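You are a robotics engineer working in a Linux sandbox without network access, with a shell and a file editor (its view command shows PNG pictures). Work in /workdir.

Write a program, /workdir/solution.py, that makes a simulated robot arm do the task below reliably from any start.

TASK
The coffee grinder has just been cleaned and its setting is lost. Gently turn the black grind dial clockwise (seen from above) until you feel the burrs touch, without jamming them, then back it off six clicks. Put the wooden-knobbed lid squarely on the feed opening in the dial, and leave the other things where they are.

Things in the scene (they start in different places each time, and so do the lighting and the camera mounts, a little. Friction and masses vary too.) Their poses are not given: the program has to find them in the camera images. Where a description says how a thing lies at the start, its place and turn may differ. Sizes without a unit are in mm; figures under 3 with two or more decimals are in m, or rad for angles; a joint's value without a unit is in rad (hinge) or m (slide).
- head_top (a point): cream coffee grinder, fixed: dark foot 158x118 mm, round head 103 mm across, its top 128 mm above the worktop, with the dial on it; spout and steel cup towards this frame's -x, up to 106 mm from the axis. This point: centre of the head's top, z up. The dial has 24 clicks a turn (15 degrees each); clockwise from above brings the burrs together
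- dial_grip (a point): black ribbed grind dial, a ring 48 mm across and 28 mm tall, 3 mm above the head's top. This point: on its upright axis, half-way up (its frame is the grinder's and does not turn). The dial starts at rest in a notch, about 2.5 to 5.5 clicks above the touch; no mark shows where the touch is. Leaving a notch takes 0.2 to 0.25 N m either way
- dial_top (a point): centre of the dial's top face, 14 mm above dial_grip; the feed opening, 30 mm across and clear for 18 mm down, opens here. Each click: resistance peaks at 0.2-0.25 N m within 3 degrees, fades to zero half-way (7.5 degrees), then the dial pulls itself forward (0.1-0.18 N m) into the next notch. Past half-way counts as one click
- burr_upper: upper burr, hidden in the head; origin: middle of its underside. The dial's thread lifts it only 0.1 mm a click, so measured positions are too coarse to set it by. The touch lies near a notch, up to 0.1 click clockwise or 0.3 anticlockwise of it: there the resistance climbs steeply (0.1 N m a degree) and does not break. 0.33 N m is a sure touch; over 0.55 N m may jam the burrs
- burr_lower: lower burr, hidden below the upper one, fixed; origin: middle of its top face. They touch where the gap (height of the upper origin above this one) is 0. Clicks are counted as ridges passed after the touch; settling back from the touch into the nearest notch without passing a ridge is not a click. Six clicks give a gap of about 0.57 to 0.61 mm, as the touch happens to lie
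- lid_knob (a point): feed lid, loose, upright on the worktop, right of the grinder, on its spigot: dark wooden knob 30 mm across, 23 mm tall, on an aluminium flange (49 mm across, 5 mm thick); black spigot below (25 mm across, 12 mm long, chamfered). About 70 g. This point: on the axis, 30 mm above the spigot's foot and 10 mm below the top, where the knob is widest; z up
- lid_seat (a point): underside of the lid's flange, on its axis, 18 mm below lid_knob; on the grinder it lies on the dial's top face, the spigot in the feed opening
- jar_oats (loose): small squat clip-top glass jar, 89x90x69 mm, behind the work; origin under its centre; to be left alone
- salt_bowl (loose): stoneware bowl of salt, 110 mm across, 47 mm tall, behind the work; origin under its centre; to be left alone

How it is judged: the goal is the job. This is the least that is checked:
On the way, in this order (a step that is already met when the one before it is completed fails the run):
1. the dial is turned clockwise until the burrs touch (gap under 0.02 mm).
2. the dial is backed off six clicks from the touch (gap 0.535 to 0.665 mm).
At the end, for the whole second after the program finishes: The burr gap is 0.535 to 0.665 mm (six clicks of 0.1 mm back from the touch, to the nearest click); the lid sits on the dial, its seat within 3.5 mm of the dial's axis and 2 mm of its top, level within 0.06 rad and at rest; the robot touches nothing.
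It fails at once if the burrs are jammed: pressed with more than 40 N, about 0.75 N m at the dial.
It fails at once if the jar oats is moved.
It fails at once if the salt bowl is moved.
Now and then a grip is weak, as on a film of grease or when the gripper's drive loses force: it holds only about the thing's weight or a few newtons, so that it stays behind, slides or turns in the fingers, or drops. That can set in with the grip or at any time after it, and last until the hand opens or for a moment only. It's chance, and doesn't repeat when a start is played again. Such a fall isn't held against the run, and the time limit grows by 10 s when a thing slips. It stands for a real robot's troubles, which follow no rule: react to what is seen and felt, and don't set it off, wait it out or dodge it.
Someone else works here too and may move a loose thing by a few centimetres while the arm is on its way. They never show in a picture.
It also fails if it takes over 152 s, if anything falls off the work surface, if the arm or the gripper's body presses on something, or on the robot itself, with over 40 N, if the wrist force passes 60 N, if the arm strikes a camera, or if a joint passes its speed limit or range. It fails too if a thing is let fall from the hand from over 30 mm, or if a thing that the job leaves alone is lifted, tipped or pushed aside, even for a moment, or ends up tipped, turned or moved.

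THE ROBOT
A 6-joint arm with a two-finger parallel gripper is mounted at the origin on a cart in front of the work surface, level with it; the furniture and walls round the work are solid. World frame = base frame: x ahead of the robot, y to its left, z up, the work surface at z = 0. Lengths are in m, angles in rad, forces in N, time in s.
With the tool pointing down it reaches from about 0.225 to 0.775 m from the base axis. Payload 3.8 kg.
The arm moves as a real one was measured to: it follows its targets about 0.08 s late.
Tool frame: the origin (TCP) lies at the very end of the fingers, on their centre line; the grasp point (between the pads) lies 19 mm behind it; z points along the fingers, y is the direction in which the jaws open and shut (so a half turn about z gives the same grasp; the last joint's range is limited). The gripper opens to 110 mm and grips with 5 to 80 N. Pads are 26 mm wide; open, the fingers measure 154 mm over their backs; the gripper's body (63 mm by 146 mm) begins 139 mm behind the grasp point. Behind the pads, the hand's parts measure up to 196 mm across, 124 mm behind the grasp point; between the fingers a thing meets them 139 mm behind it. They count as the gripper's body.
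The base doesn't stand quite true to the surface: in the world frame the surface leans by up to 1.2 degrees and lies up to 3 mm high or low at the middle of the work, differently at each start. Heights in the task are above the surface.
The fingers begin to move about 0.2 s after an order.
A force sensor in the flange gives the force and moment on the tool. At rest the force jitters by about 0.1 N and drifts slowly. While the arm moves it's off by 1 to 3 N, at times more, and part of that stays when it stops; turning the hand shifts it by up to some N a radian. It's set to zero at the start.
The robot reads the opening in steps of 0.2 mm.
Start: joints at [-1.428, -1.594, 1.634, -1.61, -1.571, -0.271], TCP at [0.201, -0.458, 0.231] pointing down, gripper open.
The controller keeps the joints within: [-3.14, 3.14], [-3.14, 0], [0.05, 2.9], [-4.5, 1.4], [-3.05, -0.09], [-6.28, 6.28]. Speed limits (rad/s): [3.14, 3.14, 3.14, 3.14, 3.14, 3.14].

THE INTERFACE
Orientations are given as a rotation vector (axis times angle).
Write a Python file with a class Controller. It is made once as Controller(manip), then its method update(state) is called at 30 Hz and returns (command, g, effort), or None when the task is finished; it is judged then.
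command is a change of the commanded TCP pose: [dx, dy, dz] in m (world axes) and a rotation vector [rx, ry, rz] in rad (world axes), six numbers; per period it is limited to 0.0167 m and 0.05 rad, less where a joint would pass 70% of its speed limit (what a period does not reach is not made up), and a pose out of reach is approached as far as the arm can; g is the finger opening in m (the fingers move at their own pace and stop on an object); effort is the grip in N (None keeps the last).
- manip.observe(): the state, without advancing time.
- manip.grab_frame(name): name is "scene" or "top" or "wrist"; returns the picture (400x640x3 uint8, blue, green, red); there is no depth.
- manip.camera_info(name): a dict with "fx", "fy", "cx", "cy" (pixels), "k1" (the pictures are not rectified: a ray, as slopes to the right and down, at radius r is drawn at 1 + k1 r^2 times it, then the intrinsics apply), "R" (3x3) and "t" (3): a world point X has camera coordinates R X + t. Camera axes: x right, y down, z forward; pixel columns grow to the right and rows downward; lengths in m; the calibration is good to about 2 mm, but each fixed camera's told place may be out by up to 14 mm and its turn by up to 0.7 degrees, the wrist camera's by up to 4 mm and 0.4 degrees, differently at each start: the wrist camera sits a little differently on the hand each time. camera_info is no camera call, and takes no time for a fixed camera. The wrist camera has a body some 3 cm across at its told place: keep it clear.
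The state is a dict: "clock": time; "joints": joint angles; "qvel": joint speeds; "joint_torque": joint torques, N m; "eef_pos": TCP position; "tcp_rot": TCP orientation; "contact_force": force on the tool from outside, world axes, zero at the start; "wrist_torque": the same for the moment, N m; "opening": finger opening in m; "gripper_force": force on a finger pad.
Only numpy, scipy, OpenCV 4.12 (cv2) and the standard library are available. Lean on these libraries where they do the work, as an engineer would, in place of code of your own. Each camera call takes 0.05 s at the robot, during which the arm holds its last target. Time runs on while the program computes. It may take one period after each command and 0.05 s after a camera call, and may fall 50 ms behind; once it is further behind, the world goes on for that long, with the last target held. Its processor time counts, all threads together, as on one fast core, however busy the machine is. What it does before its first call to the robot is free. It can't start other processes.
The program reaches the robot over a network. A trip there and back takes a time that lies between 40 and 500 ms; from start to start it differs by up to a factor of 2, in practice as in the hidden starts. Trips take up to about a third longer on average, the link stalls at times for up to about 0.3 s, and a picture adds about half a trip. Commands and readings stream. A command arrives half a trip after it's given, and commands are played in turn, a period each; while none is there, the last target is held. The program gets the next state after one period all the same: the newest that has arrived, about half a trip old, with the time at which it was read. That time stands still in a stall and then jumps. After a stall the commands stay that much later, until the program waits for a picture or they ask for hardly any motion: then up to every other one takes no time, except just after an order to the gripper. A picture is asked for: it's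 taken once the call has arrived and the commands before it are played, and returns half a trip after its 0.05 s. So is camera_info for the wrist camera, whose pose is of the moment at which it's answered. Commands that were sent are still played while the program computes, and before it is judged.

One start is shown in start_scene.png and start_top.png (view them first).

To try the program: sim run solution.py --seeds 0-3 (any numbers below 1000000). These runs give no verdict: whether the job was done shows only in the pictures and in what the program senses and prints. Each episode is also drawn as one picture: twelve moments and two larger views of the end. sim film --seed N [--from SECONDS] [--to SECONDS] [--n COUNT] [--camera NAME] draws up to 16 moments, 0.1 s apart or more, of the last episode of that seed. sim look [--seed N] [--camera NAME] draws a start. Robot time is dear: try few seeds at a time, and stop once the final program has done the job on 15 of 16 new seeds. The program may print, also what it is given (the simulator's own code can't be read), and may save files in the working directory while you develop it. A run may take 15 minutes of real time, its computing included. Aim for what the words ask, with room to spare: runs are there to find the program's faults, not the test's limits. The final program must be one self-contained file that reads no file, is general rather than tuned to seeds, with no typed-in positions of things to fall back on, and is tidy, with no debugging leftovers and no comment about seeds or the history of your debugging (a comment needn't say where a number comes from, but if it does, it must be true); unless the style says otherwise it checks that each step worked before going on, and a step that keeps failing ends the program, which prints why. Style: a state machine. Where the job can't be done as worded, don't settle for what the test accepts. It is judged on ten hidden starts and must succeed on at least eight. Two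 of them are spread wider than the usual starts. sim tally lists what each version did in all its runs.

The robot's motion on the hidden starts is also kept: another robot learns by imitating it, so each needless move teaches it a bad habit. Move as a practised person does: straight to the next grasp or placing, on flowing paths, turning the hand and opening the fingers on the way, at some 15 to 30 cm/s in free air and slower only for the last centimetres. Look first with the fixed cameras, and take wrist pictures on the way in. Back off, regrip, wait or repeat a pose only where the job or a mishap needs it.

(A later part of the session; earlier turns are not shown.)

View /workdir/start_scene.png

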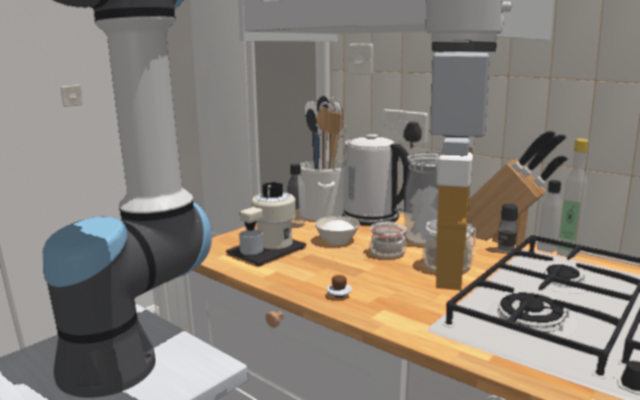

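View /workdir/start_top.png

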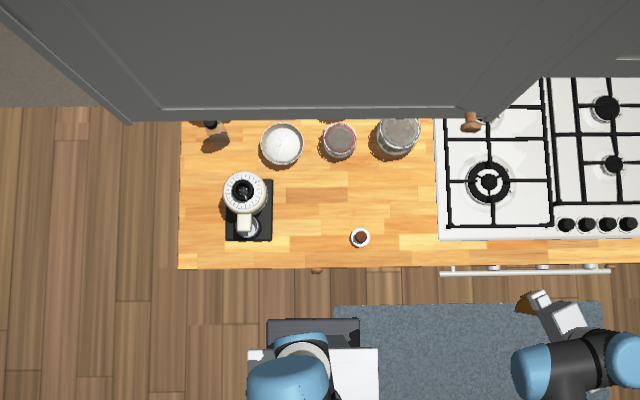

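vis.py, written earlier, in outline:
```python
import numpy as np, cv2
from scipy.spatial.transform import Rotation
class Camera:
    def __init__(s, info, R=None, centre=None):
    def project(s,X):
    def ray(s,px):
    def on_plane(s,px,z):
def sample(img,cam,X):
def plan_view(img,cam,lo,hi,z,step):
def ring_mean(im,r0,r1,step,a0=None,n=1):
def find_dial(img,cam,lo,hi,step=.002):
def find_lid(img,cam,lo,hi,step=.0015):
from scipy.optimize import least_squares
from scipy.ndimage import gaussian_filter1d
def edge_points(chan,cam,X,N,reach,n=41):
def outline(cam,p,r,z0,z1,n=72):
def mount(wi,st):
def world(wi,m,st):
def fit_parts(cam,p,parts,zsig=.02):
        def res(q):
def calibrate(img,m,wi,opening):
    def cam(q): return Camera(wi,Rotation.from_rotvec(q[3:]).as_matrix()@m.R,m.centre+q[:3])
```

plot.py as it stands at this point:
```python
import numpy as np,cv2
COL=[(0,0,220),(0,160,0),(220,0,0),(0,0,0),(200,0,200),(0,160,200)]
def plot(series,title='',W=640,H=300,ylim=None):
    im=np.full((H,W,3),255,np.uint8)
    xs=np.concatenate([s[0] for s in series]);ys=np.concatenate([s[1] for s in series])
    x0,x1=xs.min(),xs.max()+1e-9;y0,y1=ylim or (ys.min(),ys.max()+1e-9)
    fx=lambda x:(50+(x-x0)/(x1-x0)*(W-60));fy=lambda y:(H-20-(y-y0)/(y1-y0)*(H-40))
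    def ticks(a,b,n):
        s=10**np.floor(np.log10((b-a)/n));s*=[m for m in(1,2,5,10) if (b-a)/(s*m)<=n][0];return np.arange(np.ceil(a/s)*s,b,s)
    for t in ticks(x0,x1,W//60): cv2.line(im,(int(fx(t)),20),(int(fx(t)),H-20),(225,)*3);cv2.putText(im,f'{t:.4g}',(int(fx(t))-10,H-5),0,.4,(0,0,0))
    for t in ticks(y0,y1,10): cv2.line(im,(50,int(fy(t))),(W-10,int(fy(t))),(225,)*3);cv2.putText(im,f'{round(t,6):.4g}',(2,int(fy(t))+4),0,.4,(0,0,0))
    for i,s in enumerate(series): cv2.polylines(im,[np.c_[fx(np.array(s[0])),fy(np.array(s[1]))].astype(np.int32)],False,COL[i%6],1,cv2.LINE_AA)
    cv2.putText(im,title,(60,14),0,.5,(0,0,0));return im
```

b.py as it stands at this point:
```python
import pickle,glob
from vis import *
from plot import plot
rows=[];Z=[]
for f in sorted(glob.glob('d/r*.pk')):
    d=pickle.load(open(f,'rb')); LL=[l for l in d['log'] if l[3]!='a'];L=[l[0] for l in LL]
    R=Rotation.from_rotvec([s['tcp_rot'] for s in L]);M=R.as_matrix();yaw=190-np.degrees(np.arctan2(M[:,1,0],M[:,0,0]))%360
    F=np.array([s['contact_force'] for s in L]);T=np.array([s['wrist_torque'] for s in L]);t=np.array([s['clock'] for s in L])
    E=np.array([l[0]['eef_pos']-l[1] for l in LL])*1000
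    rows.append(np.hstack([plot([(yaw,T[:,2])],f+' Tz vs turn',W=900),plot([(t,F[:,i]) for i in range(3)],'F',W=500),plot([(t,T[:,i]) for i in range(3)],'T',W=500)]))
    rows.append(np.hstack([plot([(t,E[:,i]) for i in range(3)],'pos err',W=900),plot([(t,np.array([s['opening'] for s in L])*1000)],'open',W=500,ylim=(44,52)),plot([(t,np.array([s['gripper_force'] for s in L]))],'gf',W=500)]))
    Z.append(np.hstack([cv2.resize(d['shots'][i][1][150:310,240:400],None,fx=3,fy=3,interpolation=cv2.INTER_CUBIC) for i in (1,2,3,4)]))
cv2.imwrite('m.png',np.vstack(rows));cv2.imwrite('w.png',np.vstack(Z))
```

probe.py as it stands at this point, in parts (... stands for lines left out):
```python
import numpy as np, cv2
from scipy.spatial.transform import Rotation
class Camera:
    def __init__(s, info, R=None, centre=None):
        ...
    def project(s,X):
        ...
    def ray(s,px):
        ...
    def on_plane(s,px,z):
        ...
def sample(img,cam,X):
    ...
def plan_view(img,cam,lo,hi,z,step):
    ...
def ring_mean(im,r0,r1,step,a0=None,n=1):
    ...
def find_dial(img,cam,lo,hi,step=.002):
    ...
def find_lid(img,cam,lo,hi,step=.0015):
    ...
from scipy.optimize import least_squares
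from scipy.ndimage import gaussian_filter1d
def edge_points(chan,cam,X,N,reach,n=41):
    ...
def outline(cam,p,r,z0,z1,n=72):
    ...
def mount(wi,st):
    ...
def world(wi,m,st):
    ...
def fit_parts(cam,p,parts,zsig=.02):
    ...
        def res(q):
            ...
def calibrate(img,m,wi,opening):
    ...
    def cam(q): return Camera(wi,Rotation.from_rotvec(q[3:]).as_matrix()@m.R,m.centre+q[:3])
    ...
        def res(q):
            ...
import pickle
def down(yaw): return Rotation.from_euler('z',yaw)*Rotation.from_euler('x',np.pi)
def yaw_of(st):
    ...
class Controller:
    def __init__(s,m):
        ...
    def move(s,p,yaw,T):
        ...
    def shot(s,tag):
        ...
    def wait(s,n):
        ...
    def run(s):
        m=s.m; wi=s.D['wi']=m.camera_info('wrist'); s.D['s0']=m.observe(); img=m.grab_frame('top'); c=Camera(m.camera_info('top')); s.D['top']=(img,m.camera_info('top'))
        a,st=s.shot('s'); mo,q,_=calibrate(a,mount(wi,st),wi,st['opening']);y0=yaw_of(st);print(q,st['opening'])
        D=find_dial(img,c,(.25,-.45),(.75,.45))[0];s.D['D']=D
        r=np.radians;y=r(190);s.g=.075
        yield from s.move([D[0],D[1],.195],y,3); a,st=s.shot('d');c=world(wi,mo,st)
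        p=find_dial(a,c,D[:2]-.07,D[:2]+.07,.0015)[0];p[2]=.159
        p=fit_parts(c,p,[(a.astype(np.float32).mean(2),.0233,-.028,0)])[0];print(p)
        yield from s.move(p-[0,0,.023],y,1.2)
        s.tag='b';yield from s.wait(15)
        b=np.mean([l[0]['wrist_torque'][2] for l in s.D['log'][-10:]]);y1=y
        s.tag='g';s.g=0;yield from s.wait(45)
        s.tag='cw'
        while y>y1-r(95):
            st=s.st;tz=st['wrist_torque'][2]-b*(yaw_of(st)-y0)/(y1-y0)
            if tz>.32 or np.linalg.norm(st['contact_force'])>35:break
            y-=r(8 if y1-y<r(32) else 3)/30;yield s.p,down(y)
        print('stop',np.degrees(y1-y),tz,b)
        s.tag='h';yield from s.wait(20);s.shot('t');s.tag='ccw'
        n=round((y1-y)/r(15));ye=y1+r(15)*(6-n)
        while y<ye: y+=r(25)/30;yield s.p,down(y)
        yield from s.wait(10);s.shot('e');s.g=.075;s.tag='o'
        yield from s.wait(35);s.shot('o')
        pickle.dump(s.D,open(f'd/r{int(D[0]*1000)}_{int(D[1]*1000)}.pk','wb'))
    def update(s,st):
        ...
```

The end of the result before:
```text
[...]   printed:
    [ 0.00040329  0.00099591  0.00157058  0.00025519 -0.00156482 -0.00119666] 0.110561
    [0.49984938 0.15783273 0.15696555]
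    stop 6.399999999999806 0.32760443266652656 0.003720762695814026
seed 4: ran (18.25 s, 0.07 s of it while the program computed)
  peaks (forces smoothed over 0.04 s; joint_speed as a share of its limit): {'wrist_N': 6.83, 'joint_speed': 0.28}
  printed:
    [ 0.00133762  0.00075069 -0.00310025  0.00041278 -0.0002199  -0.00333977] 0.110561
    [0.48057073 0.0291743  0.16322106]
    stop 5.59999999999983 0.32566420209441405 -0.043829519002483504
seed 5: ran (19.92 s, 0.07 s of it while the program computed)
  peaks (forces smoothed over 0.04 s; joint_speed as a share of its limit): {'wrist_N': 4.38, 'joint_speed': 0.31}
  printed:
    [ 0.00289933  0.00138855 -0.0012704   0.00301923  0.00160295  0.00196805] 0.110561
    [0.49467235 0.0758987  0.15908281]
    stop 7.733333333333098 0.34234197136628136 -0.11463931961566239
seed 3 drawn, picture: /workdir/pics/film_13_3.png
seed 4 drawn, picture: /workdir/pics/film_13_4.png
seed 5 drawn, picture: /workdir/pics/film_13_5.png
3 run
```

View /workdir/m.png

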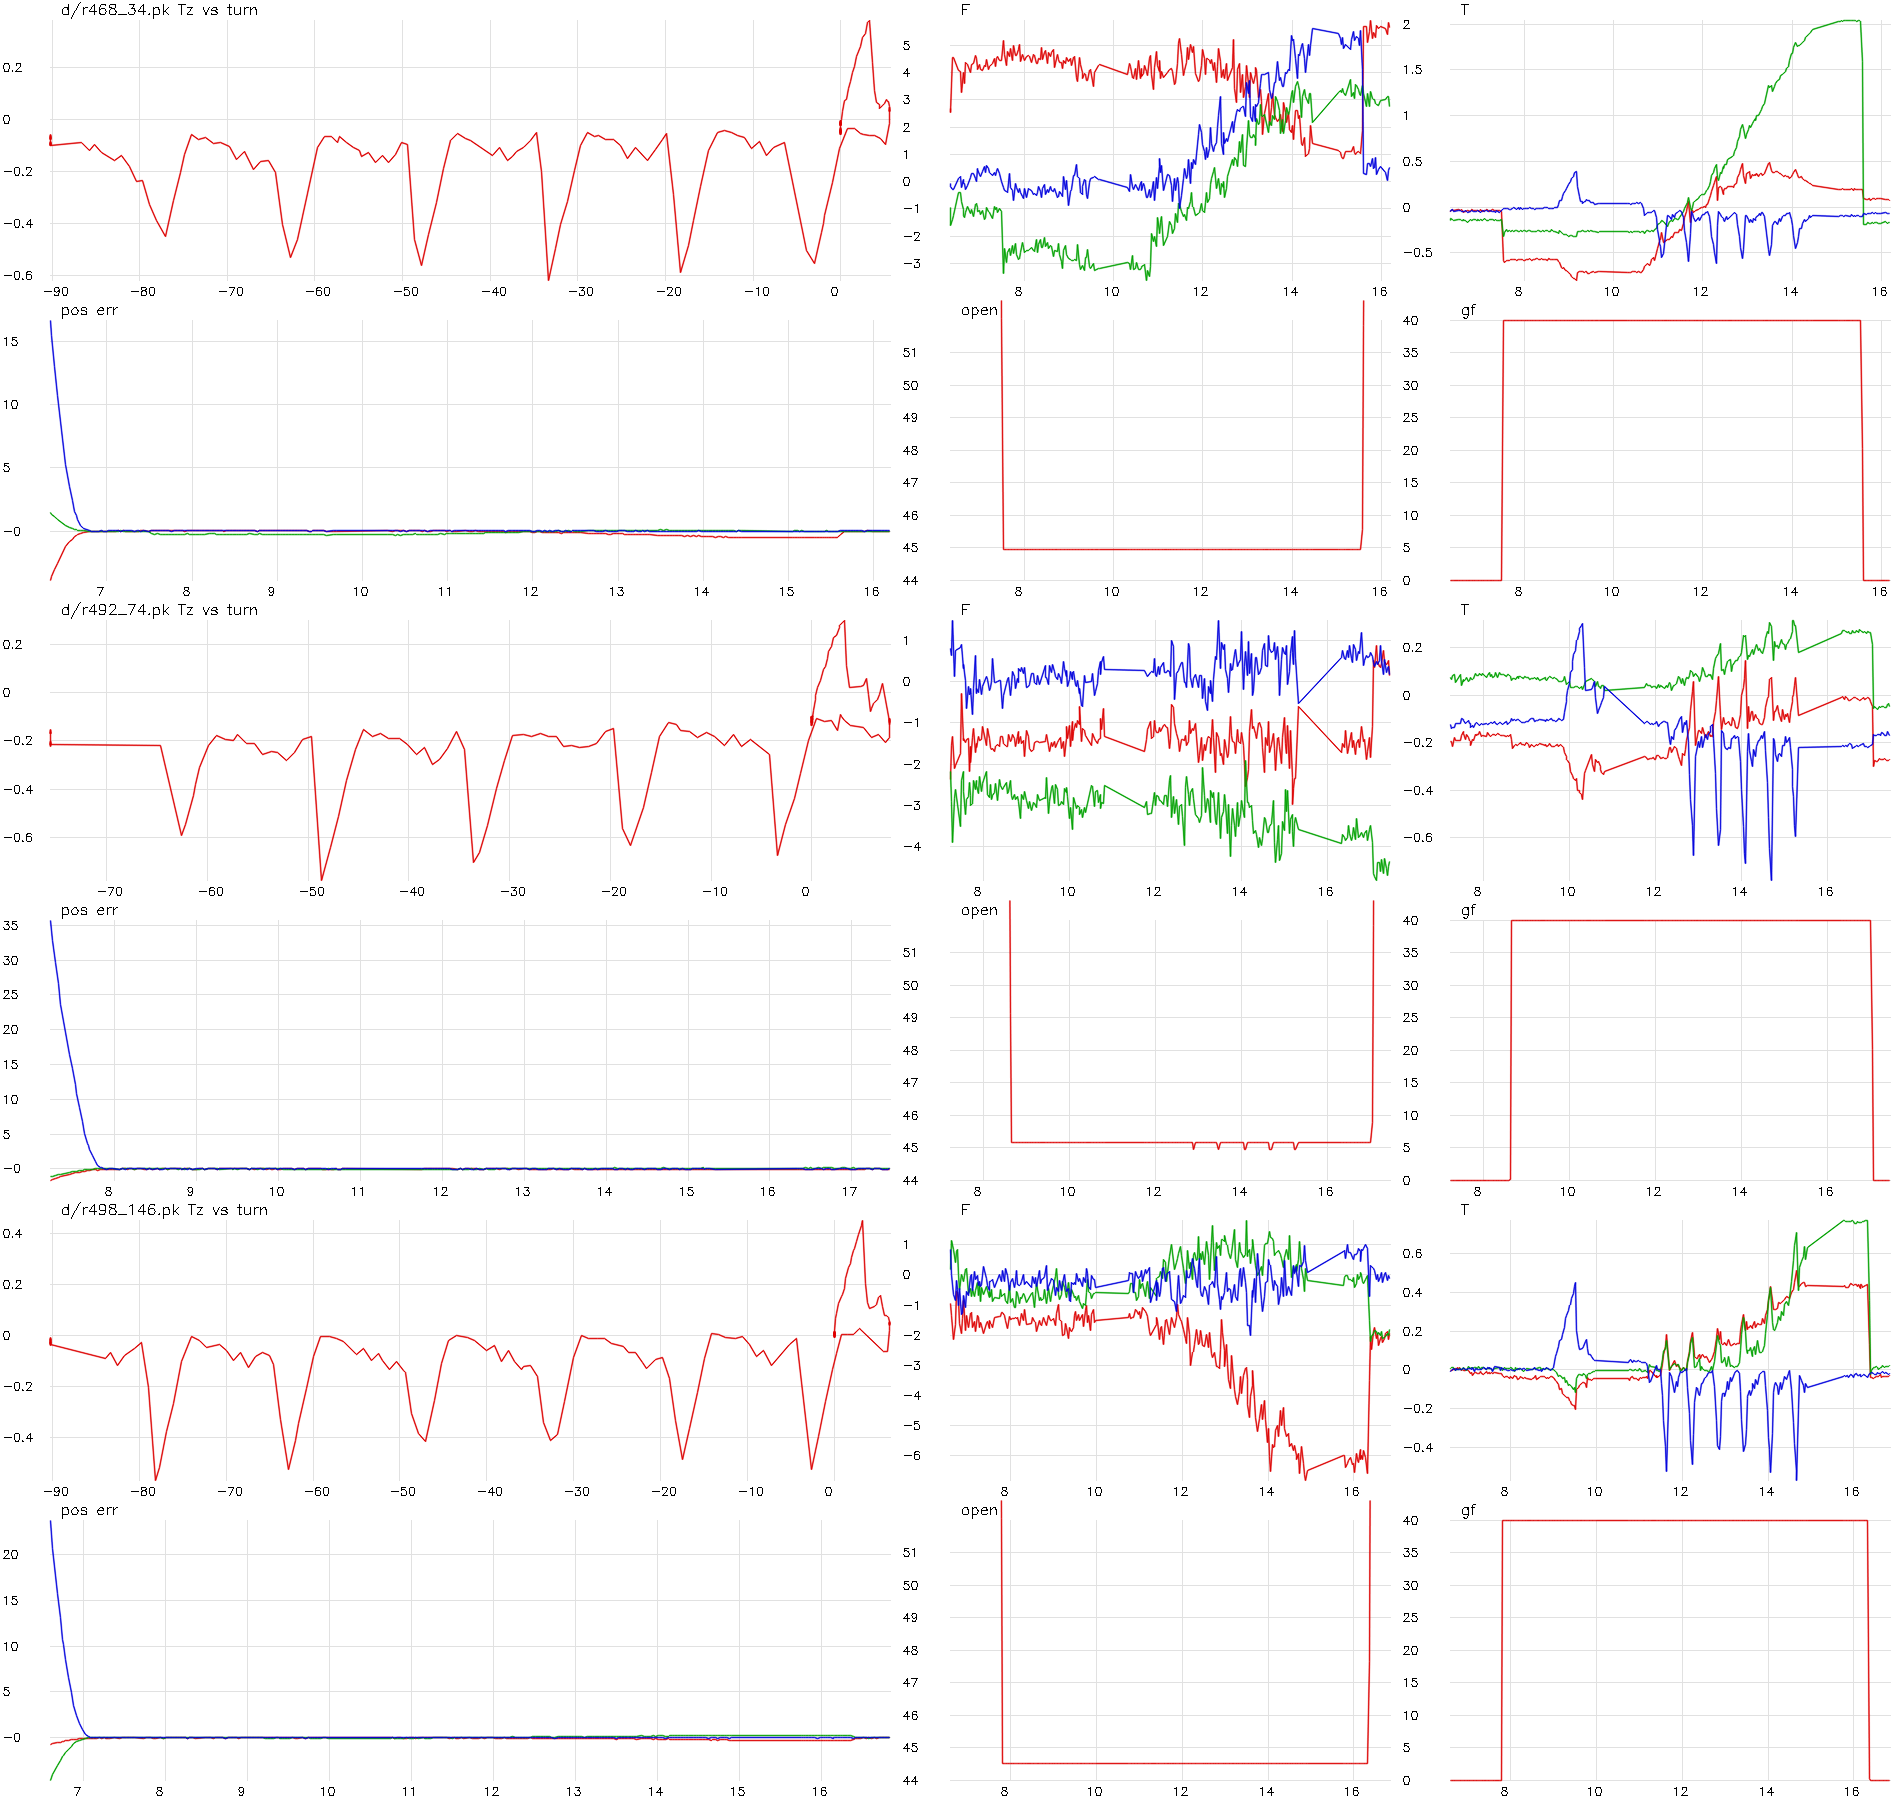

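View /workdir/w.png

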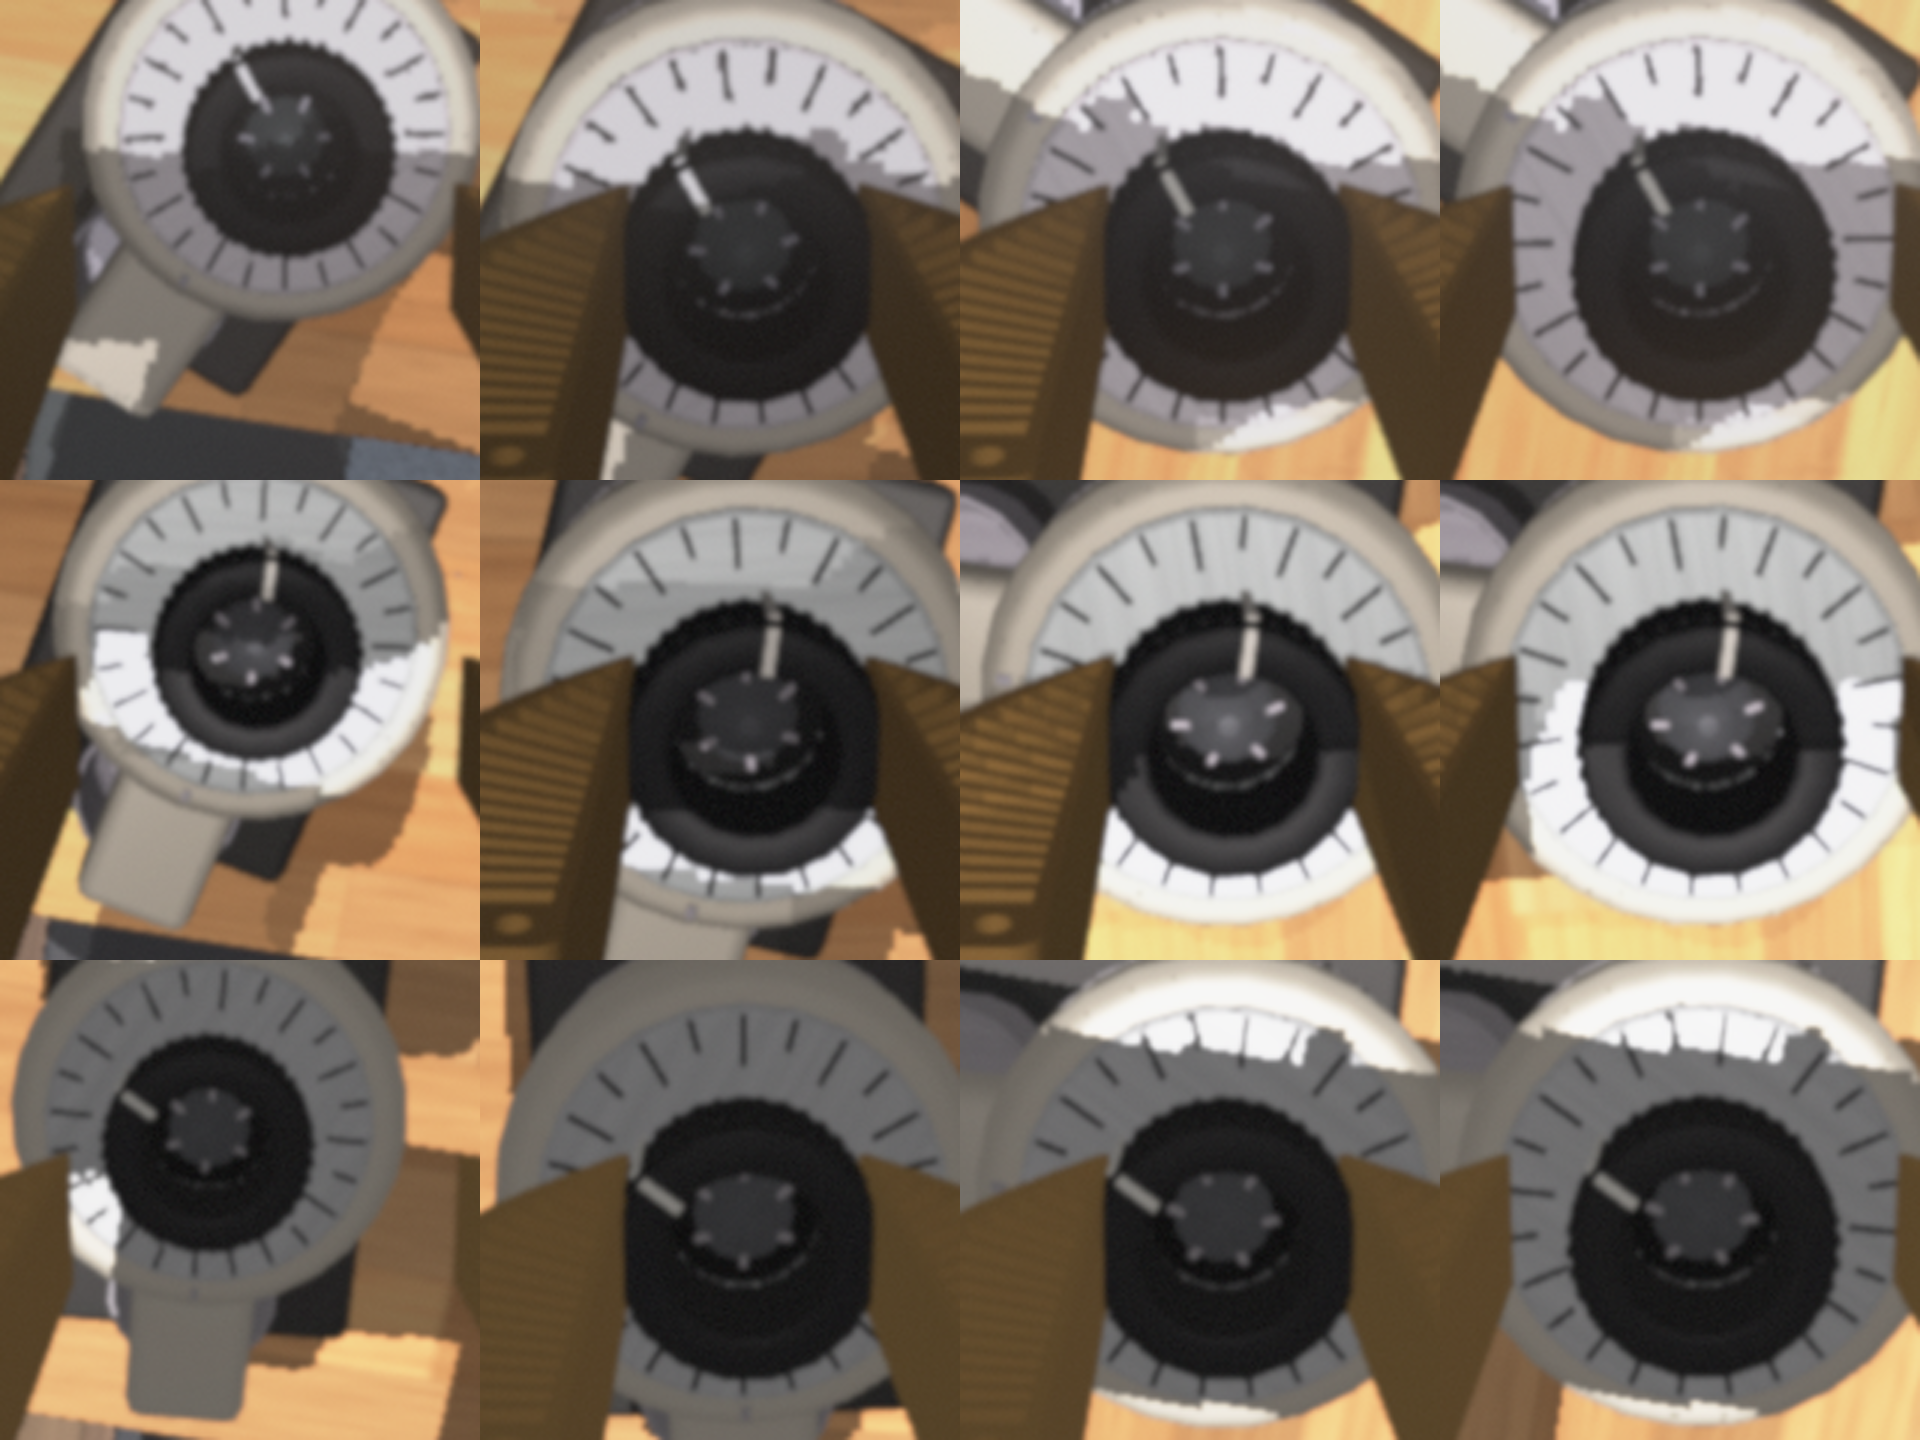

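```bash
cd /workdir; cat > c.py <<'E'
import pickle,glob
from vis import *
for f in ['d/r498_146.pk','d/r468_34.pk']:
    d=pickle.load(open(f,'rb')); LL=[l for l in d['log'] if l[3] in('cw','h','ccw')]
    for l in LL[10:105]:
        s=l[0];M=Rotation.from_rotvec(s['tcp_rot']).as_matrix();y=190-np.degrees(np.arctan2(M[1,0],M[0,0]))%360
        print(f"{s['clock']:.3f} {l[3]} {y:.2f} qv {np.degrees(s['qvel'][5]):.1f} T {s['wrist_torque'][2]:.3f} jt {s['joint_torque'][5]:.3f}")
E
python3 c.py
```

```text
8.925 cw -0.00 qv -0.1 T -0.001 jt 0.056
8.958 cw -0.00 qv -0.0 T -0.000 jt 0.001
8.992 cw -0.00 qv -0.2 T 0.013 jt 0.045
9.050 cw 0.12 qv 4.6 T 0.067 jt 0.365
9.083 cw 0.31 qv 6.4 T 0.083 jt 0.213
9.117 cw 0.54 qv 7.3 T 0.123 jt 0.235
9.150 cw 0.77 qv 6.2 T 0.152 jt -0.138
9.183 cw 0.94 qv 4.6 T 0.159 jt 0.193
9.217 cw 1.11 qv 6.1 T 0.181 jt 0.414
9.250 cw 1.34 qv 7.0 T 0.220 jt 0.285
9.283 cw 1.58 qv 7.5 T 0.264 jt 0.290
9.317 cw 1.82 qv 6.6 T 0.280 jt 0.037
9.350 cw 2.03 qv 6.4 T 0.304 jt 0.365
9.383 cw 2.26 qv 7.1 T 0.331 jt 0.441
9.392 h 2.32 qv 7.3 T 0.340 jt 0.425
9.425 h 2.57 qv 7.7 T 0.367 jt 0.443
9.458 h 2.83 qv 7.8 T 0.396 jt 0.511
9.492 h 3.09 qv 7.8 T 0.429 jt 0.398
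9.517 h 3.29 qv 8.0 T 0.452 jt 0.464
9.550 h 3.56 qv 8.1 T 0.203 jt 0.250
9.583 h 3.83 qv 8.0 T 0.130 jt 0.169
9.617 h 4.10 qv 7.9 T 0.104 jt 0.123
9.675 h 4.57 qv 8.0 T 0.112 jt 0.130
9.708 h 4.84 qv 8.0 T 0.118 jt 0.232
9.742 h 5.11 qv 7.9 T 0.147 jt 0.166
9.767 h 5.31 qv 8.0 T 0.156 jt 0.124
9.767 h 5.31 qv 8.0 T 0.156 jt 0.124
9.792 h 5.50 qv 8.0 T 0.112 jt 0.212
9.825 h 5.77 qv 8.0 T 0.077 jt 0.076
9.858 h 6.04 qv 7.4 T 0.079 jt -0.139
9.892 h 6.23 qv 4.0 T 0.071 jt -0.320
9.925 h 6.32 qv 1.8 T 0.053 jt -0.163
9.958 h 6.37 qv 0.8 T 0.050 jt -0.033
9.992 h 6.39 qv 0.4 T 0.046 jt -0.014
10.750 ccw 6.40 qv -0.0 T 0.040 jt 0.045
10.767 ccw 6.40 qv -0.1 T 0.049 jt 0.070
10.800 ccw 6.40 qv -0.1 T 0.052 jt 0.080
10.833 ccw 6.40 qv 0.0 T 0.040 jt -0.016
10.867 ccw 6.41 qv 0.1 T 0.050 jt 0.120
10.908 ccw 6.40 qv -0.1 T 0.046 jt 0.020
10.942 ccw 6.40 qv 0.1 T 0.043 jt 0.026
10.975 ccw 6.40 qv -0.0 T 0.050 jt 0.035
11.008 ccw 6.40 qv 0.0 T 0.045 jt 0.027
11.025 ccw 6.40 qv -0.2 T 0.042 jt 0.018
11.050 ccw 6.40 qv -0.0 T 0.040 jt -0.019
11.083 ccw 6.41 qv -0.0 T 0.039 jt 0.064
11.083 ccw 6.41 qv -0.0 T 0.039 jt 0.064
11.150 ccw 6.40 qv 0.0 T 0.040 jt -0.004
11.150 ccw 6.40 qv 0.0 T 0.040 jt -0.004
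11.167 ccw 6.40 qv 0.0 T 0.035 jt 0.129
11.200 ccw 6.39 qv -1.8 T 0.019 jt -0.814
11.233 ccw 6.16 qv -12.1 T -0.065 jt -1.198
11.267 ccw 5.61 qv -19.1 T -0.062 jt -0.633
11.392 ccw 2.87 qv -15.3 T 0.024 jt 0.854
11.400 ccw 2.75 qv -14.4 T 0.022 jt 0.272
11.433 ccw 2.22 qv -17.8 T 0.004 jt -0.647
11.467 ccw 1.56 qv -21.6 T 0.004 jt -0.380
11.500 ccw 0.80 qv -23.5 T 0.004 jt -0.132
11.525 ccw 0.20 qv -24.1 T -0.070 jt -0.184
11.525 ccw 0.20 qv -24.1 T -0.070 jt -0.184
11.542 ccw -0.21 qv -24.2 T -0.134 jt -0.220
11.575 ccw -1.02 qv -24.4 T -0.259 jt -0.341
11.608 ccw -1.84 qv -24.5 T -0.397 jt -0.566
11.642 ccw -2.67 qv -24.6 T -0.527 jt -0.594
11.708 ccw -4.35 qv -25.3 T -0.014 jt -0.009
11.742 ccw -5.18 qv -24.9 T -0.035 jt -0.032
11.825 ccw -7.26 qv -24.7 T -0.117 jt -0.181
11.858 ccw -8.10 qv -25.0 T -0.061 jt -0.118
11.892 ccw -8.93 qv -24.8 T -0.084 jt -0.146
11.925 ccw -9.77 qv -24.9 T -0.038 jt -0.100
11.958 ccw -10.61 qv -24.9 T -0.007 jt -0.021
11.992 ccw -11.43 qv -24.9 T -0.012 jt -0.062
12.033 ccw -12.48 qv -24.9 T -0.007 jt -0.095
12.067 ccw -13.31 qv -24.9 T 0.004 jt -0.086
12.100 ccw -14.15 qv -24.9 T 0.008 jt -0.024
12.133 ccw -14.98 qv -24.7 T -0.091 jt -0.098
12.167 ccw -15.81 qv -24.6 T -0.227 jt -0.311
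12.200 ccw -16.63 qv -24.7 T -0.365 jt -0.391
12.233 ccw -17.46 qv -24.6 T -0.486 jt -0.530
12.267 ccw -18.29 qv -25.0 T -0.336 jt -0.428
12.292 ccw -18.92 qv -25.3 T -0.170 jt -0.260
12.325 ccw -19.77 qv -25.0 T -0.089 jt -0.070
12.358 ccw -20.60 qv -24.9 T -0.095 jt -0.193
12.392 ccw -21.43 qv -24.9 T -0.122 jt -0.202
12.400 ccw -21.64 qv -24.9 T -0.132 jt -0.173
12.417 ccw -22.06 qv -25.0 T -0.106 jt -0.260
12.450 ccw -22.90 qv -24.9 T -0.069 jt -0.162
12.483 ccw -23.65 qv -19.9 T -0.068 jt 0.326
12.517 ccw -24.32 qv -20.8 T -0.046 jt -0.439
12.575 ccw -25.65 qv -24.0 T -0.034 jt -0.211
12.608 ccw -26.46 qv -24.3 T -0.015 jt -0.026
12.642 ccw -27.28 qv -24.7 T -0.015 jt -0.113
12.683 ccw -28.32 qv -24.9 T -0.012 jt -0.094
12.717 ccw -29.15 qv -24.8 T -0.001 jt -0.109
12.750 ccw -29.98 qv -24.6 T -0.087 jt -0.107
8.675 cw 0.01 qv -0.1 T -0.009 jt 0.064
8.733 cw 0.06 qv 2.9 T -0.001 jt 0.547
8.767 cw 0.21 qv 5.6 T 0.032 jt 0.332
8.792 cw 0.36 qv 6.7 T 0.075 jt 0.287
8.825 cw 0.61 qv 7.5 T 0.077 jt 0.164
8.858 cw 0.86 qv 7.7 T 0.121 jt 0.224
8.883 cw 1.05 qv 7.8 T 0.148 jt 0.247
8.917 cw 1.31 qv 7.8 T 0.184 jt 0.287
8.950 cw 1.57 qv 7.9 T 0.207 jt 0.267
8.983 cw 1.84 qv 7.8 T 0.244 jt 0.329
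9.033 cw 2.23 qv 8.0 T 0.283 jt 0.339
9.067 h 2.50 qv 7.9 T 0.316 jt 0.403
9.100 h 2.77 qv 8.0 T 0.331 jt 0.375
9.133 h 3.03 qv 8.0 T 0.376 jt 0.359
9.167 h 3.30 qv 8.0 T 0.385 jt 0.482
9.200 h 3.57 qv 8.3 T 0.222 jt 0.313
9.233 h 3.84 qv 8.3 T 0.111 jt 0.116
9.267 h 4.11 qv 8.1 T 0.066 jt 0.124
9.300 h 4.38 qv 8.0 T 0.059 jt 0.074
9.308 h 4.45 qv 7.9 T 0.045 jt 0.095
9.342 h 4.71 qv 8.0 T 0.056 jt 0.107
9.375 h 4.98 qv 7.8 T 0.063 jt 0.132
9.400 h 5.18 qv 7.9 T 0.079 jt 0.022
9.400 h 5.18 qv 7.9 T 0.079 jt 0.022
9.417 h 5.30 qv 6.6 T 0.070 jt -0.318
9.450 h 5.46 qv 3.3 T 0.071 jt -0.254
9.483 h 5.54 qv 1.4 T 0.050 jt -0.049
9.542 h 5.59 qv 0.4 T 0.048 jt 0.074
9.575 h 5.60 qv 0.1 T 0.031 jt 0.099
9.658 h 5.61 qv -0.0 T 0.039 jt 0.151
9.692 h 5.61 qv -0.0 T 0.035 jt 0.116
10.300 ccw 5.61 qv -0.0 T 0.034 jt 0.076
10.350 ccw 5.61 qv 0.1 T 0.037 jt 0.073
10.383 ccw 5.61 qv 0.1 T 0.032 jt 0.056
10.417 ccw 5.61 qv -0.1 T 0.036 jt 0.120
10.450 ccw 5.61 qv -0.1 T 0.039 jt 0.119
10.483 ccw 5.61 qv -0.1 T 0.044 jt 0.063
10.517 ccw 5.60 qv 0.2 T 0.048 jt 0.030
10.558 ccw 5.61 qv 0.1 T 0.042 jt 0.049
10.592 ccw 5.61 qv -0.1 T 0.046 jt 0.060
10.625 ccw 5.60 qv -0.0 T 0.042 jt 0.047
10.633 ccw 5.60 qv 0.2 T 0.034 jt 0.059
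10.667 ccw 5.52 qv -6.7 T -0.016 jt -1.330
10.700 ccw 5.12 qv -16.2 T -0.097 jt -0.947
10.733 ccw 4.49 qv -21.1 T -0.073 jt -0.542
10.767 ccw 3.83 qv -16.6 T -0.059 jt 0.660
10.800 ccw 3.28 qv -17.5 T -0.061 jt -0.567
10.833 ccw 2.63 qv -21.3 T -0.056 jt -0.405
10.850 ccw 2.26 qv -22.5 T -0.054 jt -0.320
10.883 ccw 1.50 qv -21.4 T -0.035 jt 0.183
10.917 ccw 0.78 qv -22.1 T -0.033 jt -0.234
10.958 ccw -0.19 qv -23.8 T -0.110 jt -0.250
10.992 ccw -0.99 qv -24.2 T -0.241 jt -0.236
11.025 ccw -1.81 qv -24.6 T -0.370 jt -0.405
11.033 ccw -2.02 qv -24.5 T -0.399 jt -0.434
11.042 ccw -2.22 qv -24.7 T -0.434 jt -0.456
11.075 ccw -3.04 qv -24.6 T -0.556 jt -0.603
11.108 ccw -3.87 qv -25.2 T -0.505 jt -0.627
11.208 ccw -6.39 qv -24.8 T -0.089 jt -0.074
11.258 ccw -7.65 qv -24.8 T -0.106 jt -0.122
11.292 ccw -8.47 qv -24.9 T -0.136 jt -0.125
11.325 ccw -9.31 qv -24.9 T -0.083 jt -0.161
11.358 ccw -10.14 qv -24.7 T -0.109 jt -0.225
11.392 ccw -10.98 qv -25.0 T -0.068 jt -0.112
11.425 ccw -11.81 qv -25.1 T -0.062 jt -0.092
11.450 ccw -12.43 qv -25.0 T -0.048 jt -0.064
11.483 ccw -13.27 qv -24.8 T -0.041 jt -0.102
11.517 ccw -14.11 qv -24.8 T -0.048 jt -0.020
11.558 ccw -15.15 qv -24.8 T -0.117 jt -0.036
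11.592 ccw -15.98 qv -24.6 T -0.258 jt -0.290
11.625 ccw -16.80 qv -24.7 T -0.388 jt -0.386
11.650 ccw -17.42 qv -24.7 T -0.486 jt -0.496
11.683 ccw -18.25 qv -24.7 T -0.591 jt -0.534
11.717 ccw -19.08 qv -25.4 T -0.289 jt -0.416
11.750 ccw -19.93 qv -25.1 T -0.052 jt 0.052
11.767 ccw -20.35 qv -25.0 T -0.076 jt -0.027
11.800 ccw -21.19 qv -24.8 T -0.115 jt -0.238
11.833 ccw -22.02 qv -24.9 T -0.158 jt -0.250
11.892 ccw -23.48 qv -25.0 T -0.108 jt -0.132
11.925 ccw -24.31 qv -24.8 T -0.150 jt -0.127
11.958 ccw -25.15 qv -25.0 T -0.100 jt -0.069
11.992 ccw -25.98 qv -24.9 T -0.078 jt -0.124
12.025 ccw -26.81 qv -25.0 T -0.077 jt -0.080
12.058 ccw -27.65 qv -25.0 T -0.062 jt -0.056
12.075 ccw -28.07 qv -24.9 T -0.063 jt -0.127
12.108 ccw -28.90 qv -25.0 T -0.051 jt -0.010
12.142 ccw -29.73 qv -24.7 T -0.098 jt -0.122
12.167 ccw -30.36 qv -24.7 T -0.195 jt -0.146
12.200 ccw -31.19 qv -24.6 T -0.317 jt -0.343
12.233 ccw -31.94 qv -19.7 T -0.404 jt 0.025
12.267 ccw -32.60 qv -20.7 T -0.497 jt -0.767
12.300 ccw -33.33 qv -22.8 T -0.619 jt -0.867
12.333 ccw -34.12 qv -24.8 T -0.201 jt -0.429
12.358 ccw -34.74 qv -24.7 T -0.051 jt -0.047
12.383 ccw -35.37 qv -24.7 T -0.079 jt -0.198
```

```bash
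cd /workdir; python3 - <<'E'
s=open('probe.py').read()
a=s.index("        s.tag='cw'");b=s.index("        pickle.dump(s.D")
s=s[:a]+'''        s.y=y
        def turn(deg,v):
            n=int(round(abs(deg)/v*30))
            for i in range(n):
                s.y+=r(deg)/n;yield s.p,down(s.y)
        for k,(e,v) in enumerate([(40,1),(40,3),(20,3),(12,3),(75,3)]):
            s.e=e;s.tag=f'e{e}v{v}';yield from s.wait(15)
            yield from turn(5,v);yield from turn(10,10)
        s.e=40;s.tag='hold';yield from s.wait(15)
        for k in range(4):
            yield from turn(1,8);yield from s.wait(30)
        yield from turn(11,10)
        s.tag='fast'
        yield from turn(-90,25);yield from s.wait(15)
        s.tag='cw'
        while s.y>y1-r(95):
            st=s.st;tz=st['wrist_torque'][2]-b*(yaw_of(st)-y0)/(y1-y0)
            ph=np.degrees(y1-yaw_of(st))%15
            if tz>.5 or (tz>.35 and not 1<ph<6) or np.linalg.norm(st['contact_force'])>35:break
            s.y-=r(5 if y1-s.y<r(25) else 2)/30;yield s.p,down(s.y)
        yield from s.wait(40);s.shot('t');yield from turn(10,5)
        s.D['b']=b/(y1-y0);s.D['y0']=y0
'''+s[b:].replace("d/r{","d/s{")
open('probe.py','w').write(s)
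E
sim run probe.py --seeds 3-4
cat > b.py <<'E'
import pickle,glob
from vis import *
from plot import plot
rows=[];Z=[]
for f in sorted(glob.glob('d/s*.pk')):
    d=pickle.load(open(f,'rb'))
    def get(tags):
        L=[l[0] for l in d['log'] if l[3] in tags]
        M=Rotation.from_rotvec([s['tcp_rot'] for s in L]).as_matrix();y=np.arctan2(M[:,1,0],M[:,0,0])%(2*np.pi)
        return 190-np.degrees(y),np.array([s['wrist_torque'][2] for s in L])-d['b']*(y-d['y0']),np.array([s['clock'] for s in L])
    a=get(['e40v1','e40v3','e20v3','e12v3','e75v3','hold']);b=get(['fast']);c=get(['cw']);h=get(['hold'])
    rows.append(np.hstack([plot([a[:2],b[:2]],f,W=1300,H=400),plot([(h[2],h[1])],'hold',W=600,H=400)]))
    rows.append(np.hstack([plot([c[:2]],f,W=1300,H=400),plot([(c[2][-200:],c[1][-200:])],'cw',W=600,H=400)]))
cv2.imwrite('m.png',np.vstack(rows))
E
python3 b.py
```

View /workdir/m.png

```text
seed 3: ran (68.56 s, 0.07 s of it while the program computed)
  peaks (forces smoothed over 0.04 s; joint_speed as a share of its limit): {'wrist_N': 5.51, 'joint_speed': 0.36}; upsets: ['lid was moved 25 mm at 3.5 s']
  printed:
    [ 0.00040329  0.00099591  0.00157058  0.00025519 -0.00156482 -0.00119666] 0.110561
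    [0.49981522 0.15782858 0.1569508 ]
seed 4: ran (66.65 s, 0.08 s of it while the program computed)
  peaks (forces smoothed over 0.04 s; joint_speed as a share of its limit): {'wrist_N': 6.12, 'joint_speed': 0.28}
  printed:
    [ 0.00133762  0.00075069 -0.00310025  0.00041278 -0.0002199  -0.00333977] 0.110561
    [0.48057447 0.0291772  0.16323184]
seed 3 drawn, picture: /workdir/pics/film_15_3.png
seed 4 drawn, picture: /workdir/pics/film_15_4.png
2 run
```

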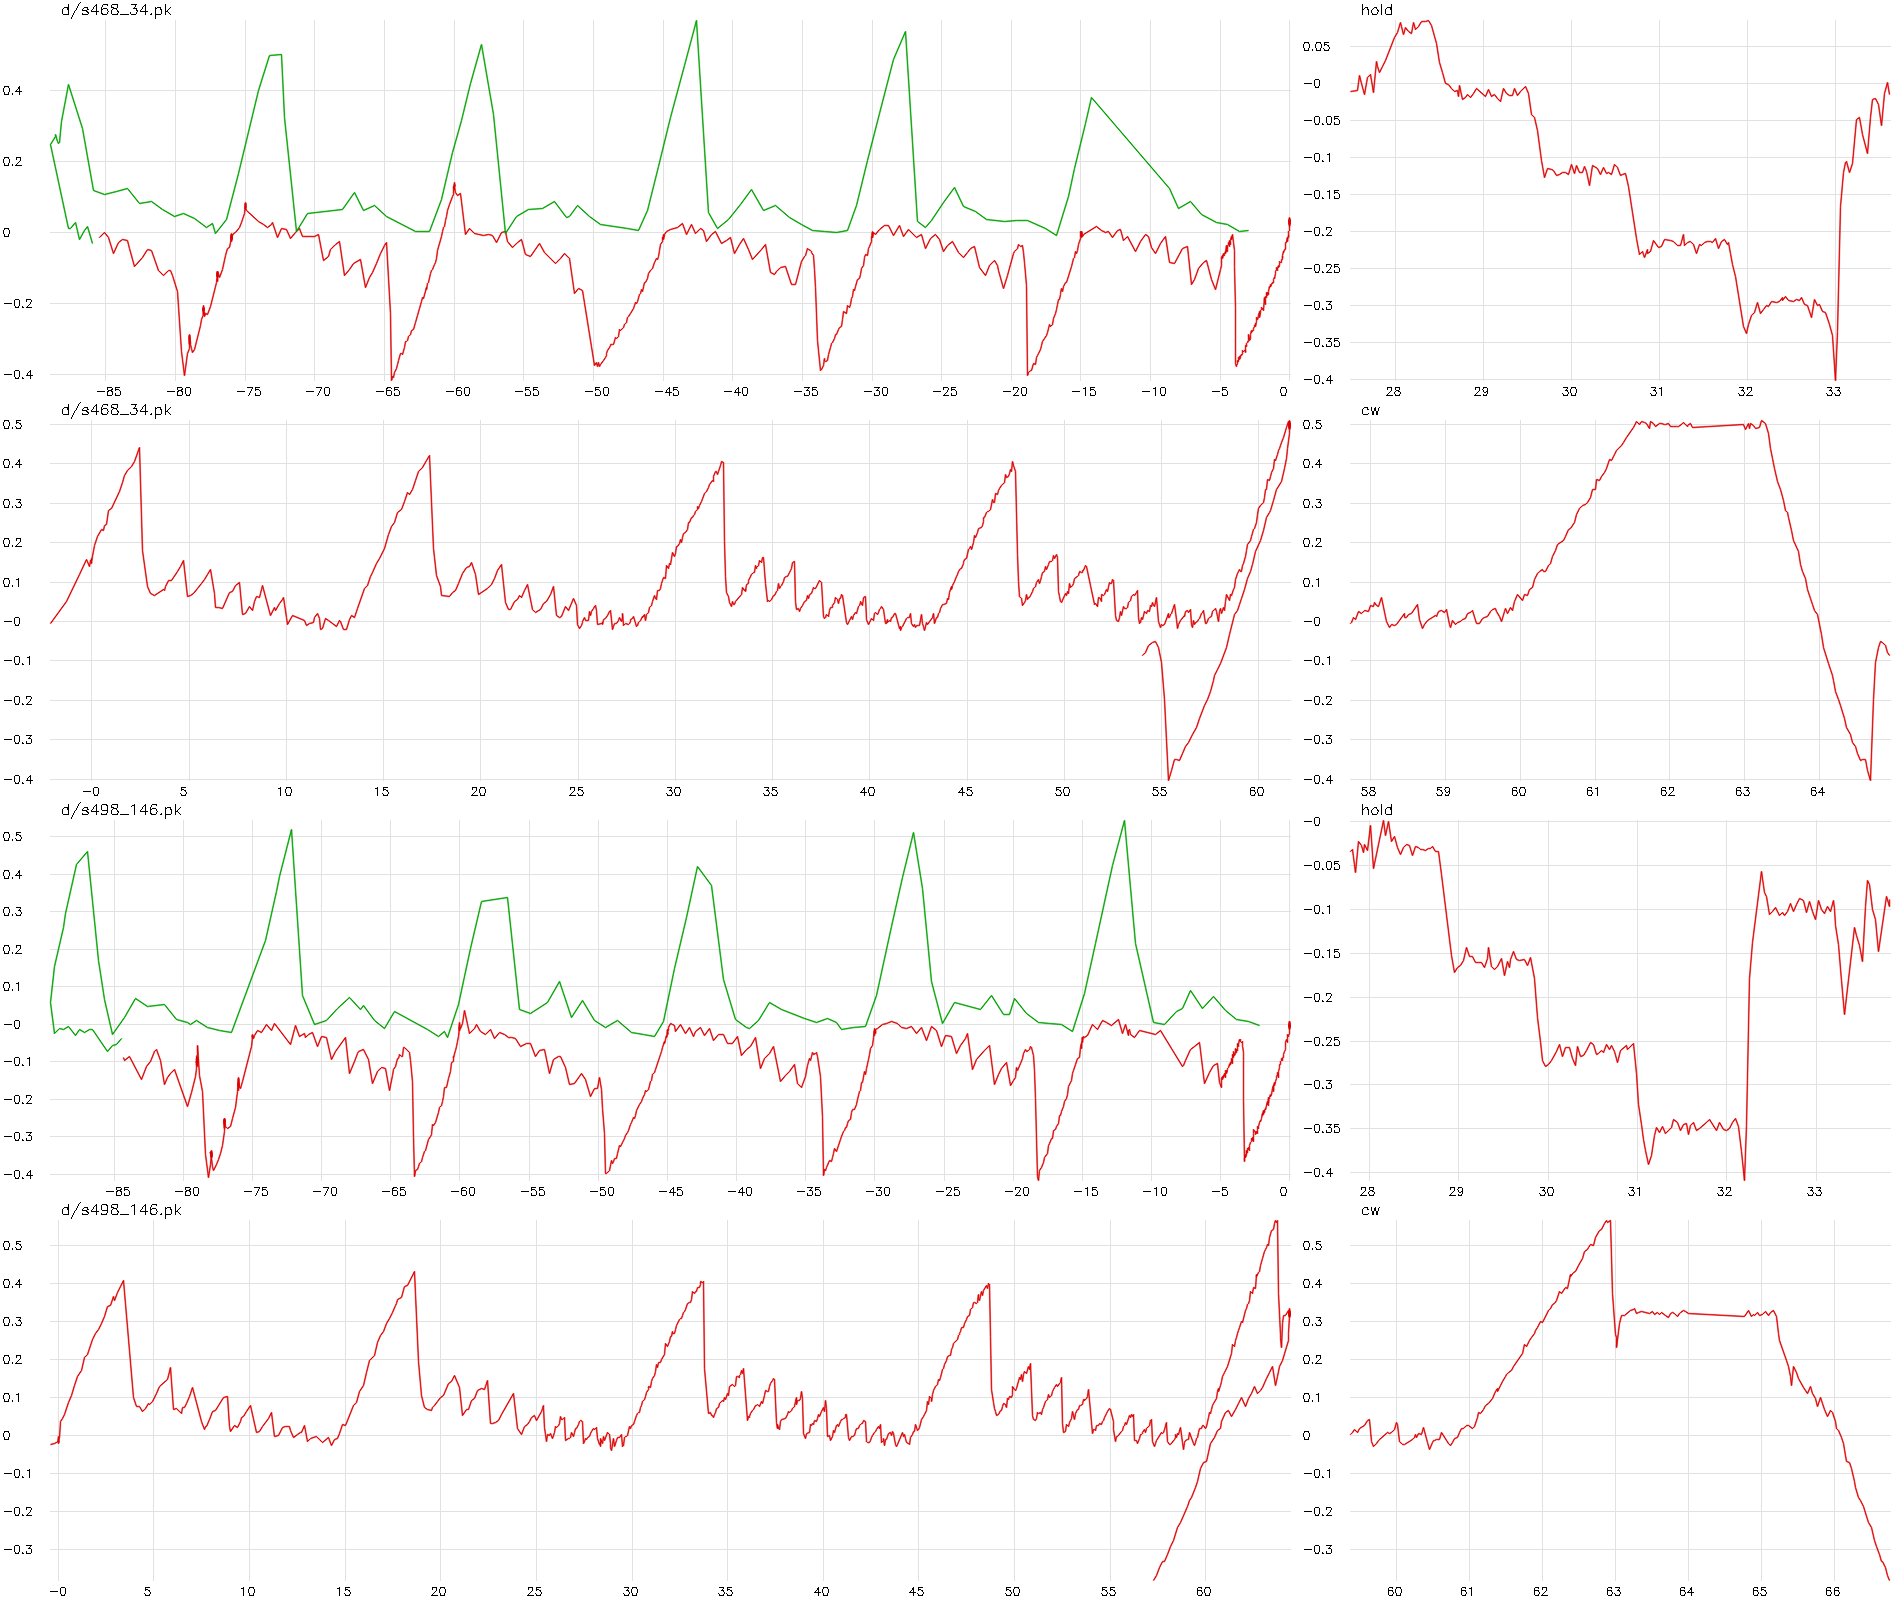

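```bash
cd /workdir; cat > a.py <<'E'
import pickle,glob
from vis import *
from scipy.ndimage import median_filter
np.set_printoptions(precision=2,suppress=True,linewidth=160)
def pointer(img,cam,top):
    a=np.radians(np.arange(0,360,.5));r=np.linspace(.0165,.0205,7)[:,None]
    X=top+np.dstack([r*np.cos(a),r*np.sin(a),0*r*a])
    v=sample(img.astype(np.float32).min(2),cam,X)
    v=np.median(v-median_filter(v,(1,81),mode='wrap'),0)
    k=gaussian_filter1d(v,4,mode='wrap').argmax();i=k+np.arange(-16,17);w=np.clip(v[i%720]-.3*v[k],0,None)
    o=v.copy();o[(k+np.arange(-30,31))%720]=0
    return (w@i/w.sum())*.5,v[k],o.max()
for f in sorted(glob.glob('d/[qr]*.pk')):
    d=pickle.load(open(f,'rb'));wi=d['wi'];m0=mount(wi,d['s0']);print(f)
    m,q,r=calibrate(d['shots'][0][1],m0,wi,d['shots'][0][2]['opening']);p0=None
    for tag,img,st,_,_ in d['shots']:
        if tag in 'sl':continue
        c=world(wi,m,st);I=img.astype(np.float32);M=Rotation.from_rotvec(st['tcp_rot']).as_matrix();y=np.degrees(np.arctan2(M[1,0],M[0,0]))%360
        if p0 is None:
            p=find_dial(img,c,d['D'][:2]-.08,d['D'][:2]+.08,.001)[0];p[2]=.159
            p0=fit_parts(c,p,[(I.mean(2),.0233,-.028,0)])[0]
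        p,r,_,_=fit_parts(c,p0,[(I.mean(2),.0233,-.028,0)],zsig=.0001)
        print(tag,round(y,1),p*1000,(np.abs(r)<.0005).sum(),np.array(pointer(img,c,p)),np.array(pointer(img,c,p0)))
E
python3 a.py
```

```text
d/q468_34.pk
d 180.0 [480.41  28.67 163.18] 57 [ 39.18 136.27   1.  ] [ 39.21 136.23   1.  ]
d 90.0 [480.08  28.21 163.18] 59 [39.91 81.14  1.77] [39.46 81.91  1.74]
d 250.0 [480.13  29.06 163.16] 55 [ 37.62 147.47   0.86] [ 39.16 147.66   0.88]
d/q492_74.pk
d 180.0 [494.92  75.8  159.04] 58 [ 2.58 96.77  1.11] [ 2.61 96.74  1.09]
d 90.0 [494.49  75.24 159.03] 52 [  4.19 154.68   1.29] [  2.51 155.69   1.36]
d 250.0 [494.4   75.91 159.03] 58 [  0.67 158.19   2.71] [  1.19 160.2    3.08]
d/q498_146.pk
d 180.0 [499.9  157.38 157.03] 58 [64.8  82.02  1.75] [64.81 82.06  1.7 ]
d 90.0 [499.27 156.78 157.01] 45 [64.02 83.66  1.54] [64.9  83.41  1.51]
d 250.0 [499.47 158.01 157.08] 58 [62.76 80.62  2.31] [64.82 81.88  1.44]
d/q506_64.pk
d 180.0 [496.37  63.07 157.57] 51 [354.28  86.31   1.91] [354.29  86.31   1.89]
d 90.0 [496.1   63.08 157.57] 58 [355.79 161.62   1.44] [355.74 161.92   1.53]
d 250.0 [496.17  62.73 157.57] 57 [353.37 174.49   1.54] [352.3  175.19   1.85]
d/r468_34.pk
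d 190.0 [480.61  29.18 163.32] 53 [ 39.11 134.2    0.86] [ 39.12 134.2    0.87]
t 184.4 [479.81  28.86 160.44] 53 [ 33.39 141.18   1.54] [ 32.83 142.02   1.27]
e 280.2 [480.18  28.69 161.26] 54 [129.    92.99   1.57] [130.25  93.41   1.46]
o 280.2 [479.89  29.48 163.3 ] 56 [129.4   91.16   4.67] [130.57  92.08   3.96]
d/r492_74.pk
d 190.0 [494.67  75.9  159.06] 57 [  2.26 117.49   1.5 ] [  2.24 117.49   1.52]
t 182.3 [493.8   75.63 156.56] 59 [354.28 112.88   1.13] [353.88 110.97   1.25]
e 265.6 [494.5   75.48 157.31] 55 [ 77.93 143.1    1.69] [ 78.62 144.21   1.57]
o 265.6 [494.39  76.15 159.04] 54 [ 77.38 142.77   3.  ] [ 78.4  143.9    2.42]
d/r498_146.pk
d 190.0 [499.84 157.83 156.95] 61 [64.63 82.29  1.26] [64.64 82.24  1.26]
t 183.6 [499.07 157.62 154.8 ] 53 [58.2  91.47  1.19] [58.21 91.65  1.6 ]
e 280.3 [499.65 156.94 153.73] 55 [154.25  94.35   1.19] [154.53  94.13   1.22]
o 280.3 [499.14 158.18 156.88] 50 [154.23  94.73   1.4 ] [154.29  94.77   1.33]
```

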